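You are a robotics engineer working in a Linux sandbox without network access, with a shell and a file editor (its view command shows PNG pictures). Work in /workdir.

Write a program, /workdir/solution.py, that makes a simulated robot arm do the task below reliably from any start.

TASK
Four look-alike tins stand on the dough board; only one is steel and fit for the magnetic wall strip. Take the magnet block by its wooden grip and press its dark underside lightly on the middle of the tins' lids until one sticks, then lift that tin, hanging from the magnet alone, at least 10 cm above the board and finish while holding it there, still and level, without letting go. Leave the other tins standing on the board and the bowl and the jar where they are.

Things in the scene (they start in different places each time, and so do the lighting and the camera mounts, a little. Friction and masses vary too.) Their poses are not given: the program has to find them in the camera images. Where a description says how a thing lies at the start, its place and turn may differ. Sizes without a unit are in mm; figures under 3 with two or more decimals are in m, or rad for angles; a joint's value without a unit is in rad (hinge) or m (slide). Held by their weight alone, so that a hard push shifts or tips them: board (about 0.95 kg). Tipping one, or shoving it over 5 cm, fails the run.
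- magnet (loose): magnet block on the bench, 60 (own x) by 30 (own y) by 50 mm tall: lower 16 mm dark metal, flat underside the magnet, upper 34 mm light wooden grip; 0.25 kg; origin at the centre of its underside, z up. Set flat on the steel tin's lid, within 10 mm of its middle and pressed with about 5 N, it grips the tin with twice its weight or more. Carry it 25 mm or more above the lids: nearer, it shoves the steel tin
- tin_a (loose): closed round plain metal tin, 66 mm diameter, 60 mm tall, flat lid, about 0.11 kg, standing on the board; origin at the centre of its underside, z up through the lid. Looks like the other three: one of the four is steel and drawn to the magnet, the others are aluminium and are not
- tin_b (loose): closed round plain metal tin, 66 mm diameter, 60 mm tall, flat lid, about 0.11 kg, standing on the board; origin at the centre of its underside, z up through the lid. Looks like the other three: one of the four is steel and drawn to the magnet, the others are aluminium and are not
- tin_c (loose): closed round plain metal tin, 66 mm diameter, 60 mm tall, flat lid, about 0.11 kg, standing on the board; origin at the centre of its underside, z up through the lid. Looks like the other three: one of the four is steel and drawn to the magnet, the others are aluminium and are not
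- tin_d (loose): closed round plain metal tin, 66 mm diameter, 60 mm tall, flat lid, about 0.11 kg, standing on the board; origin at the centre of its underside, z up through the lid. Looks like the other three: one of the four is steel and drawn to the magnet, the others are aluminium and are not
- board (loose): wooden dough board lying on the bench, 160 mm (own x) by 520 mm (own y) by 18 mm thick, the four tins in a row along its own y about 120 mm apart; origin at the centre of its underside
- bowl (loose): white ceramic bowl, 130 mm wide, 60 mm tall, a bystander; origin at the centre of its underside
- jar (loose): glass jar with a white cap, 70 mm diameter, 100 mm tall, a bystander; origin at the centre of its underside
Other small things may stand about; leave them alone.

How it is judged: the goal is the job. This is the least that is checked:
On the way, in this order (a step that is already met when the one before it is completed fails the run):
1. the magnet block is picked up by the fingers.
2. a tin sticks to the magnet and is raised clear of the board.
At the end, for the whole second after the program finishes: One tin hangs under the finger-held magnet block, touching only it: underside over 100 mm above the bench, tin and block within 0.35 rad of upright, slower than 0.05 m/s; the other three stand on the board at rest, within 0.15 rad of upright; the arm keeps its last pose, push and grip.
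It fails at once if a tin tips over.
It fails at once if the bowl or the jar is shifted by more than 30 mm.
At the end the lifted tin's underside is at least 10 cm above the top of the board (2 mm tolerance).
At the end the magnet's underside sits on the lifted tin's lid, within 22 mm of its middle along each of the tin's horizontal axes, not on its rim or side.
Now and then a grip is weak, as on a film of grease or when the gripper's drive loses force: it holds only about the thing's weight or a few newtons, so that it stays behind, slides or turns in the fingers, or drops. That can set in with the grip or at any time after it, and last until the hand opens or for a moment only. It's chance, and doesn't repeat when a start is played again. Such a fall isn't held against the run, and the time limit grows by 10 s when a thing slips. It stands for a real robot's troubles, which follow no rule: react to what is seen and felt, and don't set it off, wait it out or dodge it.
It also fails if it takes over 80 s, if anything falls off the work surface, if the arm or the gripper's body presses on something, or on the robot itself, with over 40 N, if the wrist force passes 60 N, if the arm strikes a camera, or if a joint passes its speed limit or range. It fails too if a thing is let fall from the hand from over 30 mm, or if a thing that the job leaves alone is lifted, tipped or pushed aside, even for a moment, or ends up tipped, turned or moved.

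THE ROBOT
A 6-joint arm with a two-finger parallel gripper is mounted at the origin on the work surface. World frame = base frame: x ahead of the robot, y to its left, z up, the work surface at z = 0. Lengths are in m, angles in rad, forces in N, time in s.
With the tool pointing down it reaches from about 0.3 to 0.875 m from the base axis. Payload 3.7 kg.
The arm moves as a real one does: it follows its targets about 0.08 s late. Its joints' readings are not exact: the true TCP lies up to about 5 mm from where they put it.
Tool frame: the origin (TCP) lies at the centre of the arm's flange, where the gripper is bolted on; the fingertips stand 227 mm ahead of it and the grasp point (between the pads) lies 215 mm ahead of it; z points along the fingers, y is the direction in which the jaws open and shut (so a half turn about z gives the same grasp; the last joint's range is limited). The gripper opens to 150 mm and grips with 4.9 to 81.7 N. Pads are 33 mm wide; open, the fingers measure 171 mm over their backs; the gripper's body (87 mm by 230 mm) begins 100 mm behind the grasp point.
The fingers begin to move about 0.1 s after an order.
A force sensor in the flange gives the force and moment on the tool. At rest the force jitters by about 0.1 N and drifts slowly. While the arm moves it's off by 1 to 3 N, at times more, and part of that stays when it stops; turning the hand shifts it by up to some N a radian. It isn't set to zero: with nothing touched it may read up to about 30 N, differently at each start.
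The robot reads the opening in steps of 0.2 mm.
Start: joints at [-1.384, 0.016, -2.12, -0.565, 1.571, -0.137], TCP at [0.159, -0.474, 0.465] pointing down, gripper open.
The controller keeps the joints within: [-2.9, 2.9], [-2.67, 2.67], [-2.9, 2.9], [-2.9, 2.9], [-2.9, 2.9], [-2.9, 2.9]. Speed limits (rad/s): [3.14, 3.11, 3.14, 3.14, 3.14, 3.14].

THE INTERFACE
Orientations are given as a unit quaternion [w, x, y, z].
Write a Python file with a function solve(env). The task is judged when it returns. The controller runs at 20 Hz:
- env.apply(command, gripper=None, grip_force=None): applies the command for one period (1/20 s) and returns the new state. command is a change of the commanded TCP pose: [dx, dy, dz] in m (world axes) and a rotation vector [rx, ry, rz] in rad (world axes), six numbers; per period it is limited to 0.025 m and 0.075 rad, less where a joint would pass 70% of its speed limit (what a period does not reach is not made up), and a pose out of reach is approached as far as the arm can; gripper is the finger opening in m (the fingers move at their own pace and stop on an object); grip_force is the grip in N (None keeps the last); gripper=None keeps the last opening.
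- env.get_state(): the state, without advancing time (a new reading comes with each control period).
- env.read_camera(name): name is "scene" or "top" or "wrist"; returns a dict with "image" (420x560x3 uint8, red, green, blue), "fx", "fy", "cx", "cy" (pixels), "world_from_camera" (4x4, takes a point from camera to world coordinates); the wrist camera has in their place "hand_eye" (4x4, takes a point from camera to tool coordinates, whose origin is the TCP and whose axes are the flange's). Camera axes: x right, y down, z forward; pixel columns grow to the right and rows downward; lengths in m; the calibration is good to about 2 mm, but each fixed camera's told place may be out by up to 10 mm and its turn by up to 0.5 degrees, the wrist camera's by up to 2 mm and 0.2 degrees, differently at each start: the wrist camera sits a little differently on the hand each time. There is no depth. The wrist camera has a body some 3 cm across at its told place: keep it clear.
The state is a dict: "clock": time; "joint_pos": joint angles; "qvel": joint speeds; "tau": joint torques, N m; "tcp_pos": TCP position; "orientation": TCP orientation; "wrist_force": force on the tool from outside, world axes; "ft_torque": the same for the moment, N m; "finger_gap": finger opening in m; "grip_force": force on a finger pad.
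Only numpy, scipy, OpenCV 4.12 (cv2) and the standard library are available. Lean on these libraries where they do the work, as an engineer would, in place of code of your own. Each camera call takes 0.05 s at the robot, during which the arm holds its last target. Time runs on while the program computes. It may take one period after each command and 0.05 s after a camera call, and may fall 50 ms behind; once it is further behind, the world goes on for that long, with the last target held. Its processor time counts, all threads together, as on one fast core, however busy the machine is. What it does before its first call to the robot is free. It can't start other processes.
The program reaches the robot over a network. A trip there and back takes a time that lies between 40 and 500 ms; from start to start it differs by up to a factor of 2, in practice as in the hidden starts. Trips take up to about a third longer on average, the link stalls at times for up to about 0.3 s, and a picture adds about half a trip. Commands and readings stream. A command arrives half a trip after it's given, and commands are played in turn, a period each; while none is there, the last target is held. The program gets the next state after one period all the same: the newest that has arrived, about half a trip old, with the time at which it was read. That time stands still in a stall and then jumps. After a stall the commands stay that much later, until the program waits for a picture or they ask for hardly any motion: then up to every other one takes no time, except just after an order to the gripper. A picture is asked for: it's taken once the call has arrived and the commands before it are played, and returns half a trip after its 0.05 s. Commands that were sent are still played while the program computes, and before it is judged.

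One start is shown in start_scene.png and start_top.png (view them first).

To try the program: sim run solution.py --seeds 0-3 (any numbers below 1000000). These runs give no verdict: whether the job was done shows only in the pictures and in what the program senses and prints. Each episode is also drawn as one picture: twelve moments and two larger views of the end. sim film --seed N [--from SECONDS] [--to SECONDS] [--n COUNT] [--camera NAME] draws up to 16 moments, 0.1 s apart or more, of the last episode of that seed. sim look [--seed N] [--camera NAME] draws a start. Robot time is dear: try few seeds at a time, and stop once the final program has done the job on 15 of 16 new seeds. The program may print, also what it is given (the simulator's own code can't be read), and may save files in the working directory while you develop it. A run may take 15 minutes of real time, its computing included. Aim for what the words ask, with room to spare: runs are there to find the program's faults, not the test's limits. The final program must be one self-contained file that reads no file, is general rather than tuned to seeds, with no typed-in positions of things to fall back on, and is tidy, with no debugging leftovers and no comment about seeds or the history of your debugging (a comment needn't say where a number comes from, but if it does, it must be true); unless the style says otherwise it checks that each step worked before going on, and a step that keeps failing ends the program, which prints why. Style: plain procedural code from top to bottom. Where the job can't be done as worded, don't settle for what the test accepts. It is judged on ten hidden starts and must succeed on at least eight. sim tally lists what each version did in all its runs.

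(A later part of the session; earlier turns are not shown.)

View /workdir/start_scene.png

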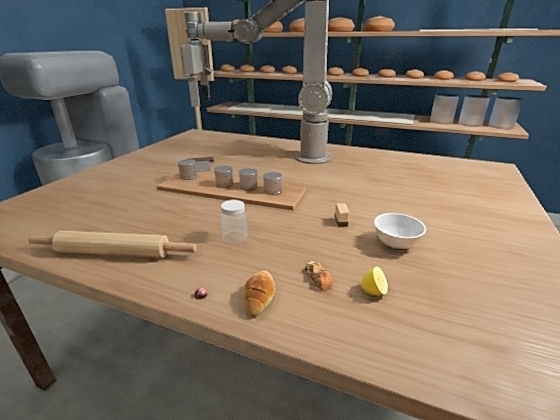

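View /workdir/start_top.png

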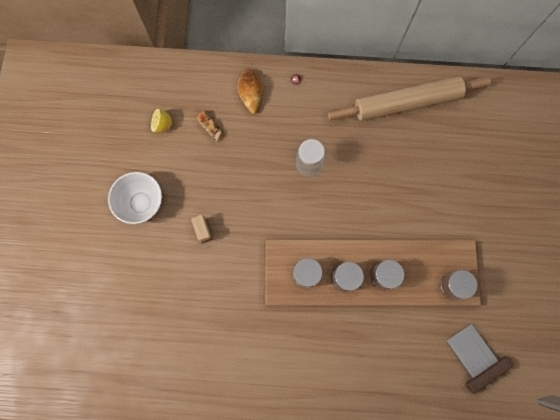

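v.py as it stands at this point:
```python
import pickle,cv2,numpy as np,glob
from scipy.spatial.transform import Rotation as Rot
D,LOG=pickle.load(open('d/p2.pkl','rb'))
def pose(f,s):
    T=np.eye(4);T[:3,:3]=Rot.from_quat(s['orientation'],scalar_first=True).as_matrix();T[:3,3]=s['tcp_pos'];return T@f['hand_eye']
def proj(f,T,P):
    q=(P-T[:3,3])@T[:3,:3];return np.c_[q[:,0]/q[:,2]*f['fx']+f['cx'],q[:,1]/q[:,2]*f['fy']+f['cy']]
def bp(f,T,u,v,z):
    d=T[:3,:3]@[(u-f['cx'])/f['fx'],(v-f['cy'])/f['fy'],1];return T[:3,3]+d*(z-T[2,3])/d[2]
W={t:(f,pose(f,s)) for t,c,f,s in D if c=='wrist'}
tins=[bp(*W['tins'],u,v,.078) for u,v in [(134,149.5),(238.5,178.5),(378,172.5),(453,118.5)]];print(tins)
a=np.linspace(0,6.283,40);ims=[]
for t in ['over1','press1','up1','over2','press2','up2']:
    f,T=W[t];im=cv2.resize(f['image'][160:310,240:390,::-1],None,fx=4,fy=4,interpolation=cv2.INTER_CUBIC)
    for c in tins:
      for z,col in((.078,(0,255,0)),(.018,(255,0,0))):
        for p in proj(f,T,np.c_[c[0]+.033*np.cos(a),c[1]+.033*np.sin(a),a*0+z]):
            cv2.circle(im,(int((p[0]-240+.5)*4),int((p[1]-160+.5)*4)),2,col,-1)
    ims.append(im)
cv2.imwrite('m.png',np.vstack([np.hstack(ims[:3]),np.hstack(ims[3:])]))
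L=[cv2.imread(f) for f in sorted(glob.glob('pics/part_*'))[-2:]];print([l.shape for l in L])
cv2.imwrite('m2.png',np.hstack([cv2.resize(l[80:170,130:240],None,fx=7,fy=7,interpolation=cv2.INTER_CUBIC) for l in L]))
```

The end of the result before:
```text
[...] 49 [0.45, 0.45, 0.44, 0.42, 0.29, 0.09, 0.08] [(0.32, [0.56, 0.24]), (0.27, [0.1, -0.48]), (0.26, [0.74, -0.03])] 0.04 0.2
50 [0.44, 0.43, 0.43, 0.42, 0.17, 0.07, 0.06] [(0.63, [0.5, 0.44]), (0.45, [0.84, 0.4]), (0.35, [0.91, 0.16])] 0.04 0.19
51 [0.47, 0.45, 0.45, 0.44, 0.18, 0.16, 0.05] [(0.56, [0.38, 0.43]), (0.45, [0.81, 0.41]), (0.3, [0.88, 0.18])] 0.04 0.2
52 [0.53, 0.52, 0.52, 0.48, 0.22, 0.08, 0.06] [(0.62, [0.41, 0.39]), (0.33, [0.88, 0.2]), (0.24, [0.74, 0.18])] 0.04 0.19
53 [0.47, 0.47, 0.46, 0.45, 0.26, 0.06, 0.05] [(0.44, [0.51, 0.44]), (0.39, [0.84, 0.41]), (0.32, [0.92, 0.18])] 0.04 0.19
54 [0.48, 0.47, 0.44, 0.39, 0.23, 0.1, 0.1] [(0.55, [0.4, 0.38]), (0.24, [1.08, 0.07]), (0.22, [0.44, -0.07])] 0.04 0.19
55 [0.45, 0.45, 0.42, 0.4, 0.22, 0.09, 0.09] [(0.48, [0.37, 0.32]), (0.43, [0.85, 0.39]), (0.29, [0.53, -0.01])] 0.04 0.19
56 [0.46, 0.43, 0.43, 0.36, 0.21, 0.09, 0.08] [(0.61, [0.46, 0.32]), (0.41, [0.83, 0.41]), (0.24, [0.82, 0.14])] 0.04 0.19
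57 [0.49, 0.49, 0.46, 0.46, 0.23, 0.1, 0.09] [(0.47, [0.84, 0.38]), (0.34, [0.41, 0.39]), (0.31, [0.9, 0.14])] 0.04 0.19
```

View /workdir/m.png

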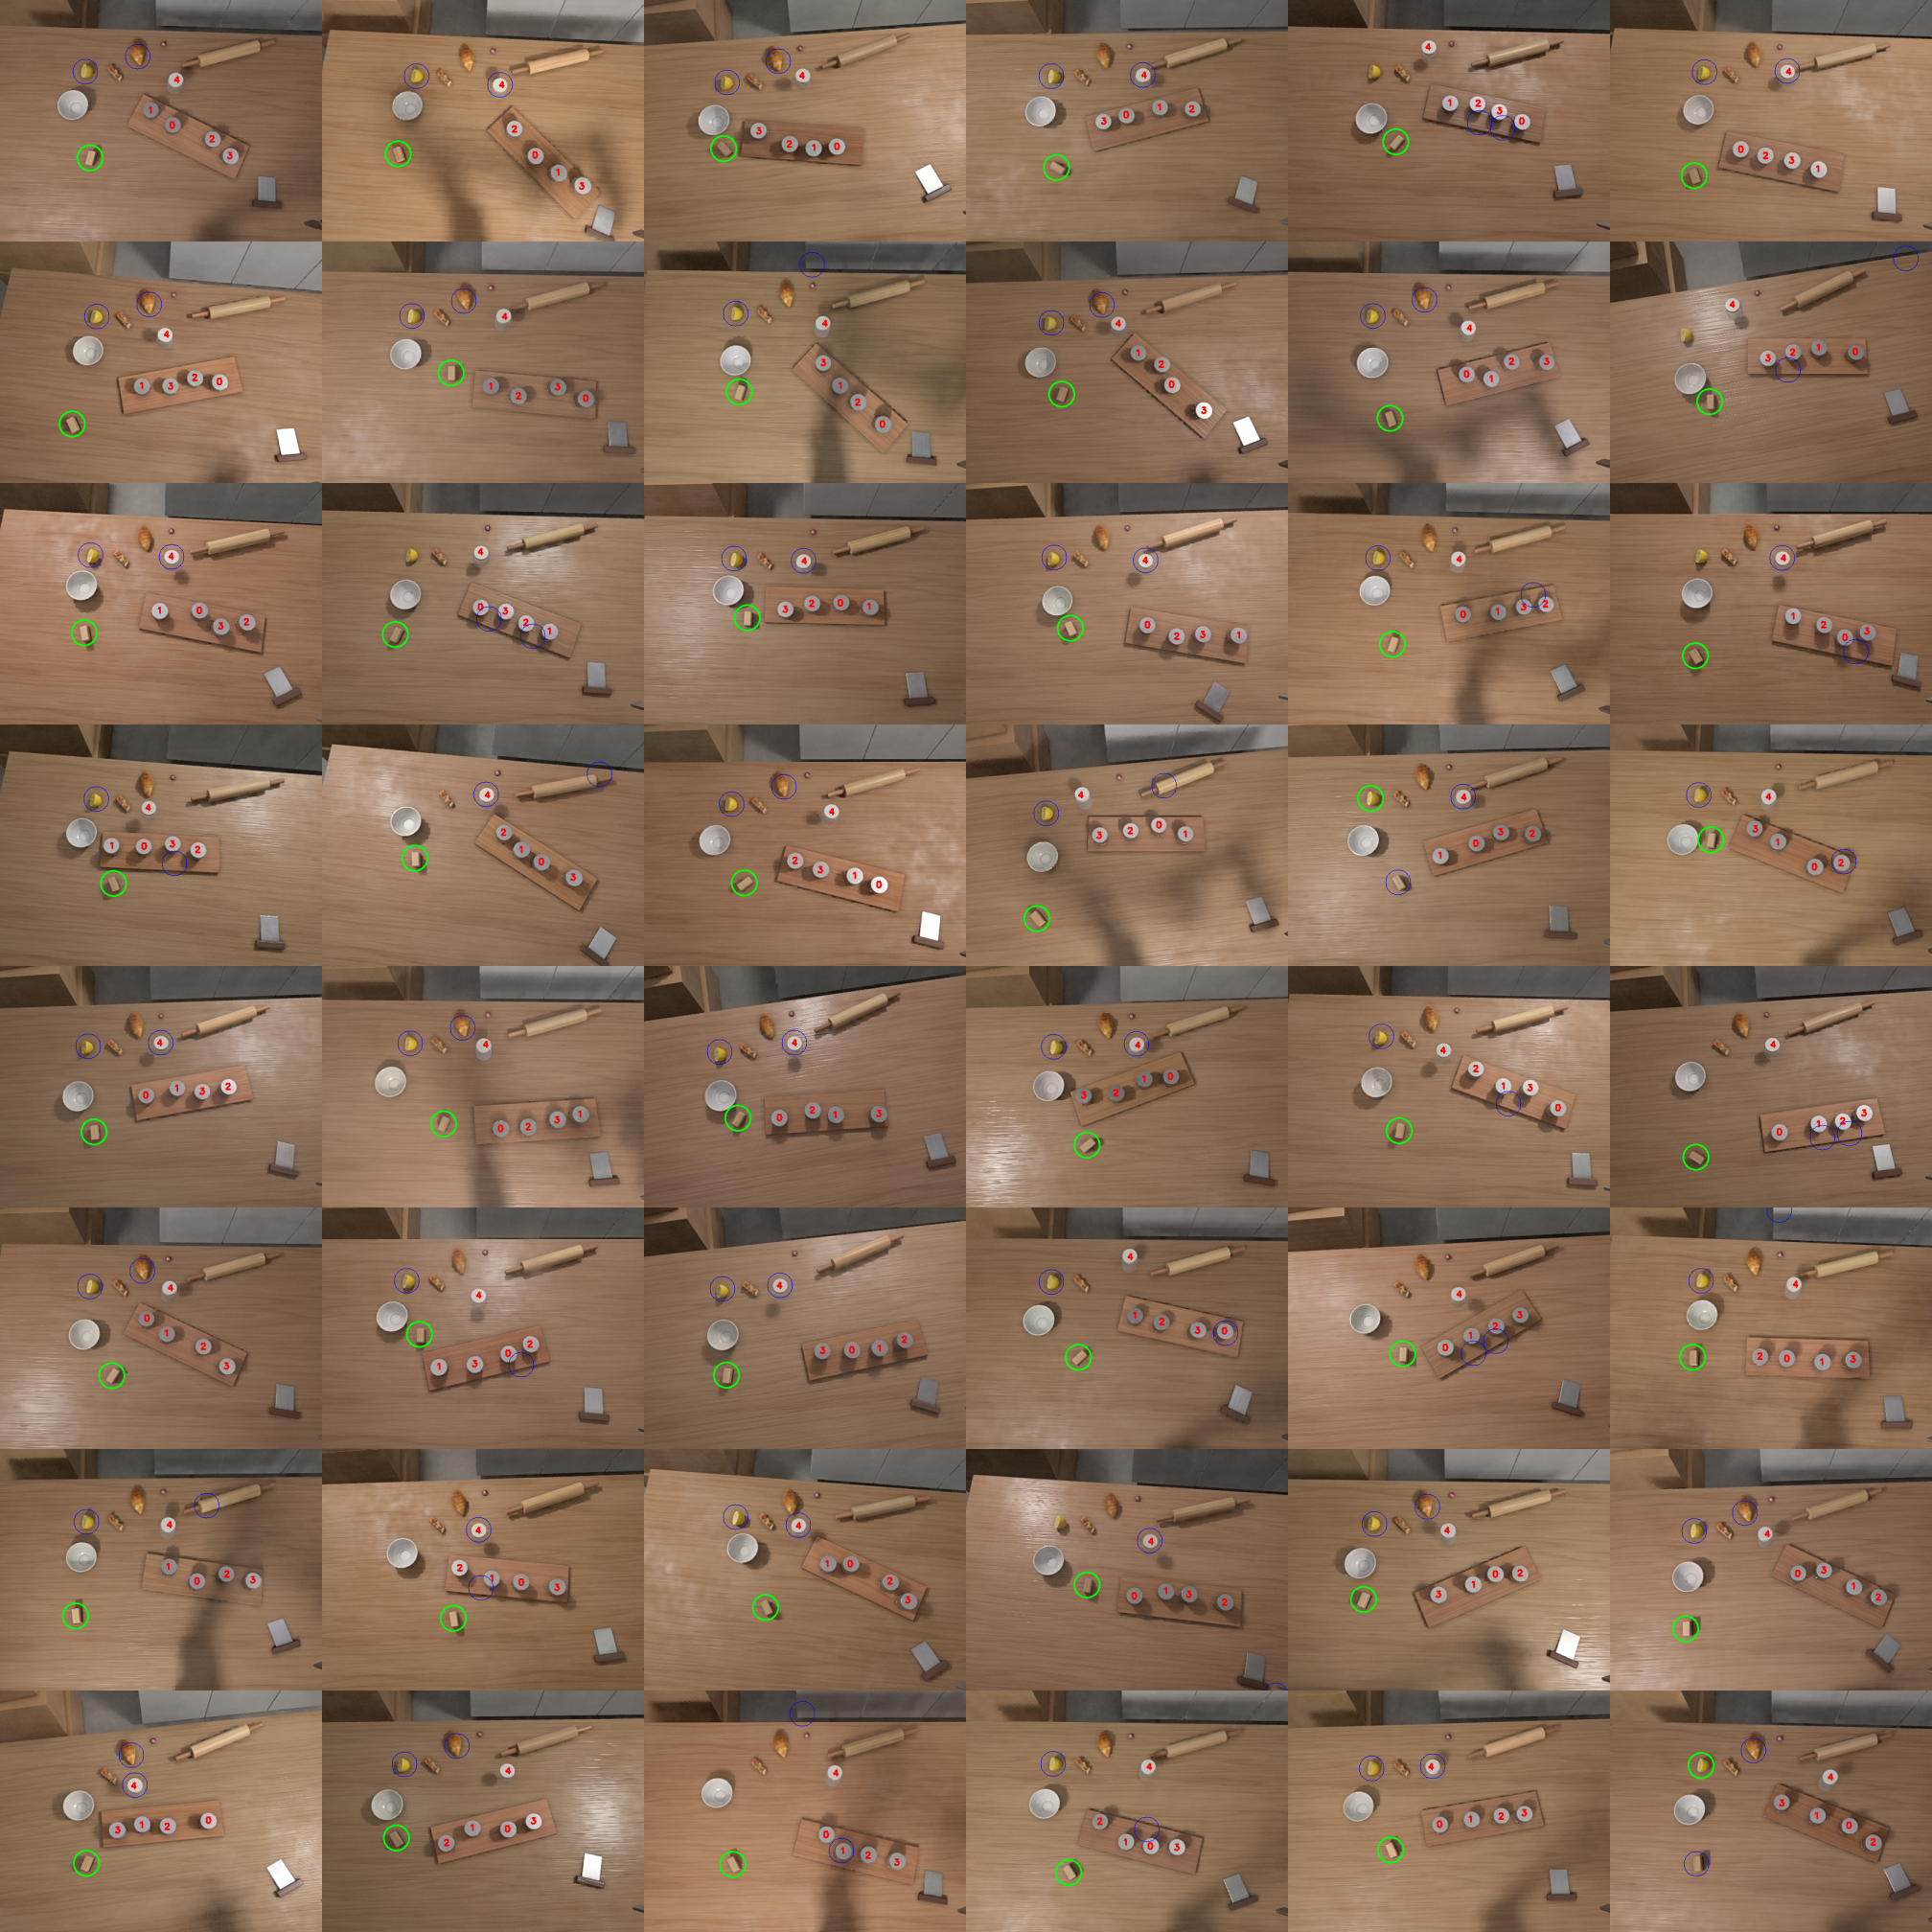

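```bash
cd /workdir; cat > exp.py <<'E'
import itertools, pickle, time
import cv2
import numpy as np
from scipy.ndimage import gaussian_filter1d, map_coordinates
from scipy.optimize import least_squares
from scipy.spatial.transform import Rotation
E
sed -n '/^BOARD_TOP/,$p' vis.py >> exp.py
cat >> exp.py <<'E'

def fit_outline(view, channel, outline, guess, reaches):
    params = np.array(guess, float)
    for reach in reaches:
        points, outward = outline(params)
        pixels = project(view, points)
        normals = project(view, points + 0.001 * outward) - pixels
        normals /= np.linalg.norm(normals, axis=1, keepdims=True)
        offsets = np.arange(-reach, reach + 0.1, 0.25)
        samples = pixels[:, None] + offsets[:, None] * normals[:, None]
        profile = map_coordinates(view[channel], [samples[..., 1], samples[..., 0]], order=1, mode="nearest")
        fall = -4 * gaussian_filter1d(profile, 3, order=1)
        edges = pixels + offsets[fall.argmax(axis=1), None] * normals
        miss = lambda p: ((project(view, outline(p)[0]) - edges) * normals).sum(axis=1)
        params = least_squares(miss, params, loss="cauchy", f_scale=0.7, x_scale="jac", max_nfev=15).x
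    return params, np.mean((abs(miss(params)) < 1.2) & (fall.max(axis=1) > 0.025))

def lid_outline(p):
    a = np.linspace(0, 2*np.pi, 48, endpoint=False)
    o = np.c_[np.cos(a), np.sin(a), 0*a]
    return [p[0], p[1], LID_Z] + p[2]*o, o

def top_outline(p):
    t = np.linspace(-.8,.8,10); one=np.ones(10)
    xy = np.vstack([np.c_[one,t],np.c_[-one,t],np.c_[t,one],np.c_[t,-one]])
    R = Rotation.from_euler('z',p[2]).as_matrix()[:, :2]
    return [p[0],p[1],.05] + (xy*p[3:5]/2) @ R.T, np.trunc(xy) @ R.T

def down(yaw): return Rotation.from_euler('z',yaw)*Rotation.from_euler('x',np.pi)
def solve(env):
    cv2.setNumThreads(1)
    np.set_printoptions(precision=4,suppress=True,linewidth=200)
    s=env.get_state(); C={'p':s['tcp_pos'].copy(),'R':Rotation.from_quat(s['orientation'],scalar_first=True)}
    D=[];LOG=[]
    def ap(c,**k):
        s=env.apply(c,**k); LOG.append((C['p'].copy(),s)); return s
    def move(p,R,v=0.3,**k):
        d=np.array(p)-C['p']; r=(R*C['R'].inv()).as_rotvec()
        n=int(max(np.linalg.norm(d)/v*1.5,np.linalg.norm(r)/0.8,0.4)*20)+1
        u=np.linspace(0,1,n+1); u=3*u*u-2*u**3
        for du in np.diff(u):
            C['p']=C['p']+d*du; ap(np.r_[d*du,r*du],**k)
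        C['R']=R
    def wait(n,**k):
        for i in range(n): s=ap(np.zeros(6),**k)
        return s
    def snap(tag,c='wrist'):
        wait(5); f=env.read_camera(c); s=env.get_state(); D.append((tag,c,f,s))
        if c!='wrist': return make_view(f,f['world_from_camera'])
        T=np.eye(4);T[:3,:3]=Rotation.from_quat(s['orientation'],scalar_first=True).as_matrix();T[:3,3]=s['tcp_pos']
        return make_view(f,T@f['hand_eye'])
    top=snap('top','top')
    tins=sorted([t[1] for t in find_tins(top)[:4]],key=lambda t:-t[1])
    _,m,yaw=block_candidates(top,[.45,.3,.05],.25,.002,1)[0]
    c=np.mean(tins,0); d=tins[0]-tins[3]; ry=np.arctan2(d[1],d[0])-np.pi/2
    move([c[0],c[1],.46]-down(ry).apply([.05,-.0185,0]),down(ry),v=.4); v=snap('tins')
    W=find_tins(v); T2=[]
    for t in tins:
        g=min(W,key=lambda w:np.linalg.norm(w[1]-t))[1]
        p,q=fit_outline(v,'grey',lid_outline,[g[0],g[1],.033],(6,3)); print('tin',t,p,q); T2.append(p)
    yaw=(yaw-.5+np.pi/2)%np.pi-np.pi/2+.5
    for i in range(2):
        move([m[0],m[1],.34]-down(yaw).apply([.0657,-.0185,0]),down(yaw),v=.4); v=snap('mag')
        sc,m,y=block_candidates(v,[m[0],m[1],.05],.08,.001,1)[0]; y=(y-yaw+np.pi/2)%np.pi-np.pi/2+yaw
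        p,q=fit_outline(v,'light',top_outline,[m[0],m[1],y,.06,.03],(6,3)); print('mag',sc,m,y,p,q); m=p;yaw=p[2]
    move([m[0],m[1],.30],down(yaw),gripper=.05)
    move([m[0],m[1],.25],down(yaw),v=.1); snap('mag2')
    wait(14,gripper=0,grip_force=40); snap('grip'); zg=env.get_state()['tcp_pos'][2]
    move([m[0],m[1],.375],down(yaw),v=.2); snap('lift')
    for k,t in enumerate(T2):
        move([t[0],t[1],.375],down(ry),v=.25); snap('over%d'%k)
        move([t[0],t[1],zg+.078+.024],down(ry),v=.08); wait(6); f0=np.mean([wait(1)['wrist_force'] for i in range(4)],0)
        n0=len(LOG)
        for i in range(160):
            s=env.get_state(); h=s['tcp_pos'][2]-zg-.078; f=s['wrist_force'][2]-f0[2]
            if f>9 or (f>3 and h<.0015): break
            dz=-.0004 if h>.005 and f<2 else -.00015
            C['p']=C['p']+[0,0,dz]; s=ap([0,0,dz,0,0,0])
        snap('press%d'%k)
        move([t[0],t[1],.375],down(ry),v=.06); snap('up%d'%k); snap('up%d'%k,'scene')
        print('tin',k,[(round(1000*(s['tcp_pos'][2]-zg-.078),1).item(),round(s['wrist_force'][2]-f0[2],1).item()) for p,s in LOG[n0::3]])
        if any(s['wrist_force'][2]-f0[2]>2.5 and s['tcp_pos'][2]-zg-.078>.004 for p,s in LOG[n0:]): break
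    move([t[0],t[1],.45],down(ry),v=.08); snap('end')
    pickle.dump((D,LOG),open('/workdir/d/e_%d.pkl'%(time.time()*1000),'wb'))
E
sim run exp.py --seeds 1-2
```

```text
seed 1: ran (41.03 s, 0.13 s of it while the program computed)
  peaks (forces smoothed over 0.04 s; joint_speed as a share of its limit): {'wrist_N': 10.81, 'joint_speed': 0.32}
  printed:
    tin [0.544 0.195 0.078] [0.5479 0.1893 0.0332] 1.0
    tin [0.511 0.084 0.078] [0.5166 0.0759 0.0333] 1.0
    tin [ 0.517 -0.069  0.078] [ 0.5231 -0.0781  0.033 ] 1.0
    tin [ 0.574 -0.147  0.078] [ 0.5803 -0.1549  0.0329] 1.0
    mag 0.12267676740884781 [0.4011 0.4427 0.05  ] 0.5235987755982987 [0.3998 0.4426 0.5062 0.0589 0.0299] 0.775
    mag 0.06772401928901672 [0.4012 0.4423 0.05  ] 0.5235987755982987 [0.3994 0.4425 0.5117 0.059  0.0299] 0.725
    tin 0 [(24.0, 0.0), (24.3, -0.5), (24.9, -0.4), (23.8, 0.1), (21.6, -0.4), (20.4, -0.2), (19.0, -0.2), (17.7, -0.2), (16.5, -0.2), (15.3, -0.6), (14.3, -0.5), (13.3, -0.6), (11.9, -0.1), (10.8, 0.1), (9.5, -0.1), (8.4, -0.1), (7.1, 0.5), (5.9, 0.0), (4.7, 0.1), (3.5, 0.1), (2.4, 0.0), (2.1, 0.1), (1.6, 0.2), (1.2, -0.2), (0.8, 0.1), (0.3, 0.0), (-0.2, 0.8), (-0.2, 4.0), (-0.2, 7.6), (-0.2, 9.7), (-0.2, 9.7), (-0.2, 3.3), (1.8, -1.4), (10.8, -0.1), (19.4, -0.1), (27.5, -0.9), (36.4, -0.3), (43.1, -0.7), (46.6, -0.8), (47.1, -1.1), (47.1, -1.1)]
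    tin 1 [(24.1, -0.1), (24.4, -0.1), (24.9, -0.3), (23.6, -0.4), (21.8, -0.7), (20.3, 0.1), (19.0, -0.1), (18.1, -0.1), (16.6, -0.6), (15.3, -0.1), (14.2, -0.3), (13.0, -0.1), (11.8, 0.1), (10.6, -0.2), (9.5, -0.4), (8.2, -0.4), (7.0, 0.1), (5.8, -0.2), (4.6, -0.7), (3.4, -0.4), (2.3, -0.8), (2.0, -0.6), (1.6, -0.5), (1.4, -0.1), (0.7, -0.7), (0.5, -0.5), (-0.0, -0.6), (-0.1, 2.8), (-0.1, 7.7), (-0.1, 10.7), (-0.1, 11.4), (-0.1, 9.4), (0.1, -0.6), (5.4, -1.4), (15.3, -0.4), (24.8, -1.0), (32.9, -1.4), (40.2, -0.9), (45.3, -0.9), (47.2, -0.1), (47.1, -0.5)]
    tin 2 [(24.1, -0.0), (24.3, 0.1), (24.9, -0.3), (23.9, -0.1), (21.8, -0.6), (20.3, -0.1), (19.1, -0.2), (17.8, -0.1), (16.8, -0.1), (15.5, -0.3), (14.3, 0.0), (13.0, 0.3), (11.8, 0.8), (10.8, 1.6), (10.2, 6.6), (9.7, 12.2), (9.6, 13.3), (9.6, 13.1), (9.6, 11.1), (10.8, -0.1), (18.4, -1.3), (28.8, -0.2), (38.0, -0.7), (44.3, -0.9), (46.9, -0.0), (47.2, -0.3), (47.2, -0.4)]
seed 2: ran (23.92 s, 0.14 s of it while the program computed)
  peaks (forces smoothed over 0.04 s; joint_speed as a share of its limit): {'wrist_N': 13.2, 'joint_speed': 0.28}
  printed:
    tin [ 0.58  -0.096  0.078] [ 0.5679 -0.0924  0.0332] 1.0
    tin [ 0.484 -0.141  0.078] [ 0.4752 -0.1405  0.0333] 1.0
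    tin [ 0.442 -0.243  0.078] [ 0.4343 -0.2411  0.0332] 1.0
    tin [ 0.319 -0.315  0.078] [ 0.3121 -0.3111  0.0334] 1.0
    mag 0.559368908405304 [0.5402 0.3117 0.05  ] 0.5235987755982987 [0.5413 0.3105 0.5155 0.0582 0.0319] 0.675
    mag 0.5582094192504883 [0.5395 0.3118 0.05  ] 0.5235987755982989 [0.5396 0.3128 0.5159 0.0587 0.0371] 0.6
    tin 0 [(23.7, -0.3), (24.2, -0.0), (24.7, 0.0), (24.5, 0.3), (22.3, 0.9), (20.9, 0.6), (19.5, 0.6), (18.2, 0.6), (17.0, 1.0), (15.8, 0.5), (14.6, 0.3), (13.4, 0.4), (12.2, 0.1), (11.4, -0.1), (9.8, -0.2), (9.1, -0.2), (8.1, 0.8), (7.1, 3.1), (6.5, 9.3), (6.2, 12.6), (5.7, 14.5), (5.7, 14.3), (5.7, 10.5), (6.3, -1.4), (13.7, -1.9), (21.2, -2.0), (30.3, -1.6), (35.2, -1.3), (39.4, -2.4), (47.3, -1.7), (47.3, -1.5)]
seed 1 drawn, picture: /workdir/pics/film_5_1.png
seed 2 drawn, picture: /workdir/pics/film_5_2.png
2 run
```

```bash
cd /workdir; cat > v.py <<'E'
import pickle,cv2,numpy as np,glob
np.set_printoptions(precision=4,suppress=True,linewidth=200)
rows=[]
for fn in sorted(glob.glob('d/e_*'))[-2:]:
    D,LOG=pickle.load(open(fn,'rb'))
    W=[(t,f) for t,c,f,s in D if c=='wrist']
    ims=[]
    for t,f in W[1:2]+W[3:4]+W[4:5]+W[-4:]:
        im=f['image'][80:230,202:352,::-1] if t=='mag' else f['image'][160:310,240:390,::-1]
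        im=cv2.resize(im,None,fx=3,fy=3,interpolation=cv2.INTER_CUBIC);cv2.putText(im,t,(5,30),0,1,(0,255,0),2); ims.append(im)
    ims.append(ims[0]*0); rows+=[np.hstack(ims[:4]),np.hstack(ims[4:])]
    for t,c,f,s in D[-6:]: print(t,s['tcp_pos'],s['wrist_force'],s['ft_torque'])
cv2.imwrite('m.png',np.vstack(rows))
E
python3 v.py
```

View /workdir/m.png

```text
lift [0.5397 0.3125 0.3758] [-0.8232 -0.4837 -8.9095] [ 0.1075  0.06   -0.0203]
over0 [ 0.5679 -0.0925  0.3756] [ 0.7336 -0.6    -9.0617] [ 0.0587 -0.0522  0.0247]
press0 [ 0.5684 -0.0928  0.3343] [-3.754  -0.3652  5.8315] [0.3197 0.9045 0.0317]
up0 [ 0.5679 -0.0926  0.3759] [ -0.3584  -1.2229 -10.2181] [ 0.0741 -0.0637  0.0096]
up0 [ 0.5679 -0.0926  0.3759] [ -0.3243  -1.1763 -10.3791] [ 0.0738 -0.0886  0.013 ]
end [ 0.5679 -0.0926  0.4506] [ 0.0206 -1.2205 -9.833 ] [ 0.0882 -0.0631  0.021 ]
up1 [0.5166 0.0757 0.3757] [ 1.7306 -0.1653 -4.2541] [0.0258 0.0319 0.0039]
over2 [ 0.523  -0.0782  0.3758] [ 0.8354 -0.2956 -4.324 ] [ 0.0324  0.0483 -0.0079]
press2 [ 0.5236 -0.0784  0.3381] [-1.942  -0.2602  9.0306] [0.1545 0.8516 0.0417]
up2 [ 0.5231 -0.0783  0.3757] [ 1.7947 -0.9389 -4.261 ] [ 0.01    0.0344 -0.0082]
up2 [ 0.5231 -0.0783  0.3757] [ 1.7718 -0.9435 -4.2177] [0.036  0.0417 0.0003]
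end [ 0.5232 -0.0783  0.4505] [ 1.3041 -0.2161 -4.161 ] [0.0278 0.0234 0.0076]
```

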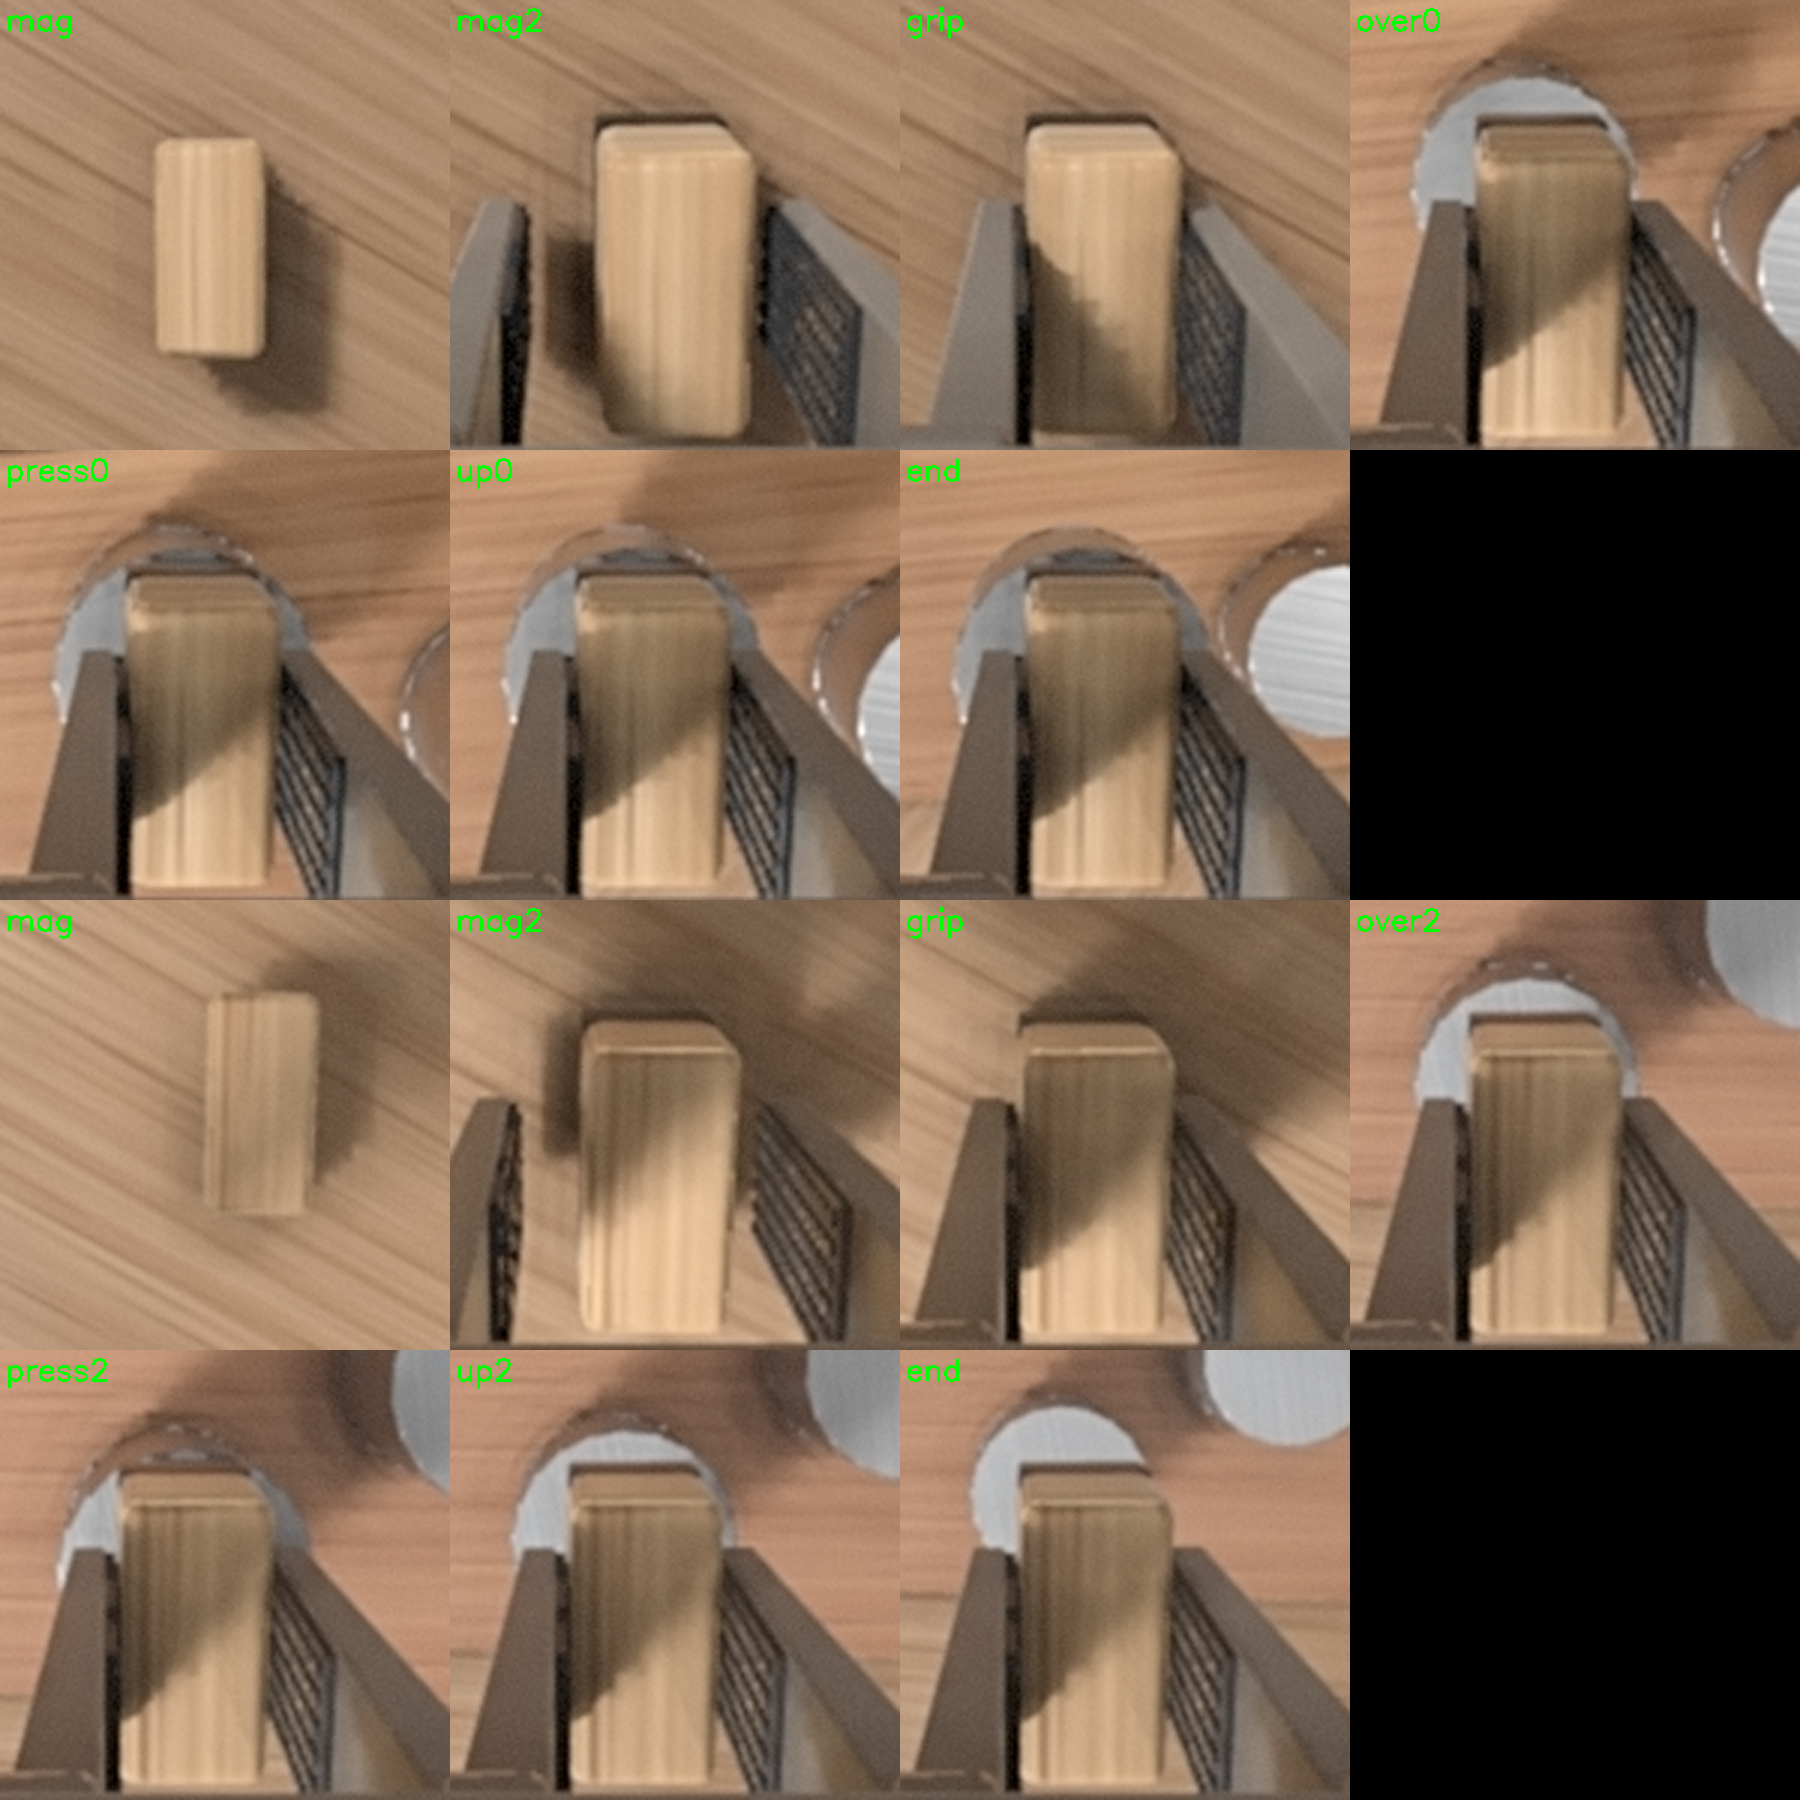

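```bash
cd /workdir; python3 - <<'E'
s=open('exp.py').read()
i=s.index("    for k,t in enumerate(T2):")
s=s[:i]+'''    t=T2[2] if T2[0][1]>0 else T2[0]
    move([t[0],t[1],.375],down(ry),v=.25); snap('over')
    move([t[0],t[1],zg+.078+.018],down(ry),v=.08); wait(10); S=[wait(1) for i in range(6)]; f0=np.mean([s['wrist_force'] for s in S],0); m0=np.mean([s['ft_torque'] for s in S],0)
    def hold(tag,n,F,xy=lambda i:(0,0),rz=lambda i:0):
        print(tag)
        for i in range(n):
            s=env.get_state(); f=s['wrist_force']-f0
            dz=np.clip((f[2]-F)*.00003,-.0002,.0002)
            d=np.r_[np.subtract(xy(i+1),xy(i)),dz]; C['p']=C['p']+d; r=rz(i+1)-rz(i); ap(np.r_[d,0,0,r])
            if i%6==0: print('  ',(1000*(s['tcp_pos']-[t[0],t[1],zg+.078])).round(1),(1000*(C['p']-[t[0],t[1],zg+.078])).round(1),f.round(1),(s['ft_torque']-m0).round(2))
    hold('5N',130,5); snap('5N')
    hold('x',60,5,lambda i:(.003*np.sin(i/60*2*np.pi),0)); snap('x')
    hold('y',60,5,lambda i:(0,.003*np.sin(i/60*2*np.pi))); snap('y')
    hold('rz',60,5,rz=lambda i:.3*np.sin(i/60*2*np.pi)); snap('rz')
    hold('12N',60,12); snap('12N')
    move([t[0],t[1],.40],down(ry),v=.06); snap('end'); snap('end','scene')
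    pickle.dump((D,LOG),open('/workdir/d/f_%d.pkl'%(time.time()*1000),'wb'))
'''
open('exp2.py','w').write(s)
E
sim run exp2.py --seeds 1
```

```text
seed 1: ran (41.57 s, 0.12 s of it while the program computed)
  peaks (forces smoothed over 0.04 s; joint_speed as a share of its limit): {'wrist_N': 10.08, 'joint_speed': 0.32}
  printed:
    tin [0.544 0.195 0.078] [0.548  0.1893 0.0332] 1.0
    tin [0.511 0.084 0.078] [0.5166 0.0759 0.0333] 1.0
    tin [ 0.517 -0.069  0.078] [ 0.5231 -0.0781  0.033 ] 1.0
    tin [ 0.574 -0.147  0.078] [ 0.5803 -0.1549  0.0329] 1.0
    mag 0.12469033896923065 [0.4011 0.4427 0.05  ] 0.5235987755982987 [0.3991 0.4423 0.5062 0.0574 0.0299] 0.775
    mag 0.0821826308965683 [0.4022 0.4455 0.05  ] 0.34906585039886595 [0.3995 0.4426 0.5015 0.0596 0.03  ] 0.725
    5N
       [-0.1 -0.2 18.4] [ 0.   0.  17.9] [ 0.  -0.1  0.2] [ 0.01 -0.01  0.  ]
       [-0.1 -0.2 18.6] [ 0.   0.  16.9] [-0.3 -0.  -0. ] [-0.01  0.02 -0.01]
       [ 0.2 -0.3 18.6] [ 0.   0.  16.1] [-0.2  0.1  0.4] [ 0.01 -0.02 -0.01]
       [ 0.1 -0.2 16.9] [ 0.   0.  15.3] [-0.  -0.   0.5] [-0.01 -0.01  0.01]
       [ 0.  -0.2 15.9] [ 0.   0.  14.5] [0.3 0.3 0.5] [-0.  0.  0.]
       [ 0.  -0.2 15.1] [ 0.   0.  13.7] [0.1 0.4 0.7] [-0.   -0.01  0.01]
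       [ 0.  -0.2 14.5] [ 0.   0.  12.9] [0.4 0.4 0.7] [-0.   -0.02 -0.01]
       [ 0.  -0.2 13.6] [ 0.   0.  12.1] [0.3 0.3 0.6] [ 0.01 -0.02  0.01]
       [ 0.  -0.2 12.9] [ 0.   0.  11.4] [0.2 0.  0.9] [ 0.01 -0.01  0.  ]
       [ 0.  -0.2 12.1] [ 0.   0.  10.6] [ 0.7 -0.1  0.6] [-0.02 -0.01 -0.01]
       [ 0.  -0.2 11.3] [0.  0.  9.8] [ 0.4 -0.7  0.7] [-0.01 -0.02 -0.01]
       [ 0.1 -0.2 10.7] [0.  0.  9.2] [ 0.6 -0.6  2.3] [-0.01  0.12  0.02]
       [ 0.1 -0.3 10.3] [0.  0.  9.1] [-0.9 -0.9  5.8] [-0.01  0.4   0.  ]
       [ 0.1 -0.3 10.2] [0.  0.  9.5] [-0.9 -0.8  7.1] [-0.02  0.39  0.  ]
       [ 0.1 -0.3 10.1] [0.  0.  9.9] [-0.3 -1.2  7.6] [-0.08  0.17 -0.01]
       [ 0.1 -0.3 10.1] [ 0.   0.  10.5] [ 1.8 -1.9  7.7] [-0.27 -0.37 -0.03]
       [-0.2 -0.2 10.3] [ 0.   0.  10.5] [ 1.2 -1.6  3.5] [-0.13 -0.24 -0.01]
       [-0.2 -0.1 10.5] [ 0.   0.  10.1] [ 0.7 -1.3  2.1] [-0.09  0.    0.  ]
       [-0.2 -0.2 10.7] [0.  0.  9.4] [ 0.2 -0.7  0.6] [-0.03  0.05 -0.  ]
       [ 0.1 -0.2 10.5] [0.  0.  8.7] [ 0.3 -0.2  2.1] [-0.01  0.14  0.01]
       [ 0.3 -0.3 10.1] [0.  0.  8.6] [-0.8  0.3  6.1] [0.14 0.35 0.01]
       [ 0.3 -0.3  9.9] [0. 0. 9.] [-0.2 -0.7  8. ] [-0.14  0.12  0.01]
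    x
       [ 0.2 -0.3  9.7] [0.3 0.  9.4] [ 1.1 -1.4  9.3] [-0.37 -0.3  -0.01]
       [ 0.4 -0.4  9.7] [ 2.   0.  10.2] [ 0.7 -1.1  8.7] [-0.31 -0.09 -0.01]
       [ 1.5 -0.4  9.9] [ 2.9  0.  10.6] [-0.5 -0.5  4.5] [-0.17  0.26 -0.01]
       [ 2.7 -0.1 10.7] [2.7 0.  9.9] [0.6 0.3 0.3] [0.01 0.04 0.01]
       [ 3.  -0.1 10.6] [1.5 0.  9.2] [0.3 0.1 0.8] [0.02 0.07 0.  ]
       [ 1.9  0.2 10. ] [-0.3  0.   8.6] [ 1.4 -0.2  2.6] [-0.14 -0.18 -0.02]
       [-0.1 -0.   8.8] [-2.   0.   8.4] [ 2.2 -0.1  3.7] [-0.09 -0.29  0.01]
       [-2.2 -0.1  8.4] [-2.9  0.   7.8] [1.6 0.6 1. ] [ 0.02 -0.09  0.01]
       [-2.9 -0.1  8.4] [-2.7  0.   7. ] [1.5 0.7 0.8] [ 0.04 -0.08  0.02]
       [-2.9 -0.2  8.2] [-1.5  0.   6.3] [1.5 0.8 0.5] [ 0.03 -0.03  0.01]
    y
       [ 0.1 -0.4  6.9] [0.  0.3 5.9] [ 0.  -1.1  4.5] [-0.3   0.17 -0.01]
       [0.2 0.1 6.9] [0.  2.  5.8] [ 0.3 -1.5  4.6] [-0.39 -0.   -0.  ]
       [0.4 1.3 6.8] [0.  2.9 5.8] [ 0.6 -1.7  4.8] [-0.39  0.01 -0.  ]
       [0.3 2.6 6.6] [0.  2.7 6.1] [ 1.2 -2.2  7.5] [-0.56 -0.14 -0.01]
       [0.3 2.7 6.5] [0.  1.5 6.5] [ 0.8 -2.1  7.3] [-0.55 -0.18  0.  ]
       [0.1 2.3 6.5] [ 0.  -0.3  7. ] [ 2.9 -0.   6.9] [ 0.08 -0.54 -0.01]
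       [-0.3  0.   6.6] [ 0. -2.  7.] [1.1 0.6 3.6] [ 0.31 -0.08  0.  ]
       [-0.3 -2.3  6.8] [ 0.  -2.9  6.2] [ 1.2  0.1 -1.1] [ 0.   -0.    0.02]
       [-0.2 -3.1  7.2] [ 0.  -2.7  5.1] [ 1.2  0.6 -1. ] [ 0.   -0.01  0.01]
       [ 0.4 -3.3  6.6] [ 0.  -1.5  4.6] [-0.8  1.4  5.5] [0.13 0.37 0.01]
    rz
       [ 0.7 -0.9  6.4] [0.  0.  5.1] [ 0.2 -2.3  8.5] [-0.6   0.03  0.01]
       [ 0.7 -0.7  6.4] [0.  0.  5.7] [1.1 0.2 7.8] [-0.06 -0.04 -0.03]
       [ 0.5 -0.6  6.4] [0.  0.  6.2] [ 0.5 -0.2  7.7] [-0.03 -0.11 -0.02]
       [ 0.2 -0.4  6.5] [0.  0.  6.3] [0.9 0.6 3.6] [-0.1  -0.2  -0.01]
       [-0.  -0.1  6.5] [0.  0.  5.9] [0.4 0.3 3.7] [ 0.01 -0.02  0.03]
       [-0.1 -0.1  6.5] [0.  0.  5.7] [-0.1  0.5  4.1] [ 0.01 -0.02  0.02]
       [-0.1 -0.1  6.5] [0.  0.  5.5] [1.  0.1 3.9] [ 0.01 -0.04  0.04]
       [-0.2 -0.   6.5] [0.  0.  5.3] [ 0.7 -0.4  4. ] [ 0.02 -0.04  0.04]
       [-0.1 -0.1  6.5] [0. 0. 5.] [-0.  -0.9  4.8] [0.09 0.11 0.02]
       [ 0.1 -0.1  6.3] [0.  0.  5.6] [ 1.  -0.6  8.1] [-0.   -0.03 -0.04]
    12N
       [ 0.1 -0.2  6.3] [0.  0.  5.9] [0.  0.2 7.9] [-0.01 -0.06 -0.06]
       [ 0.1 -0.2  6.3] [0.  0.  5.2] [0.2 0.2 8.2] [-0.01 -0.07 -0.05]
       [ 0.1 -0.2  6.3] [0.  0.  4.5] [-1.2  0.3  8.3] [ 0.08  0.27 -0.03]
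       [ 0.3 -0.2  6.1] [0.  0.  4.3] [-3.2  0.7 12.2] [0.16 0.76 0.  ]
       [ 0.3 -0.2  6.1] [0.  0.  4.4] [-2.9  0.6 12.5] [ 0.17  0.78 -0.  ]
       [ 0.3 -0.2  6.1] [0.  0.  4.4] [-3.   0.8 12.3] [ 0.17  0.79 -0.01]
       [ 0.3 -0.2  6.1] [0.  0.  4.5] [-2.9  0.5 12.6] [ 0.17  0.79 -0.01]
       [ 0.3 -0.2  6.1] [0.  0.  4.6] [-3.2  0.8 12.6] [0.16 0.81 0.  ]
       [ 0.3 -0.2  6.1] [0.  0.  4.7] [-3.1  0.8 12.5] [ 0.18  0.78 -0.  ]
       [ 0.3 -0.2  6.1] [0.  0.  4.8] [-3.1  0.8 12.4] [ 0.15  0.78 -0.02]
seed 1 drawn, picture: /workdir/pics/film_6_1.png
1 run
```

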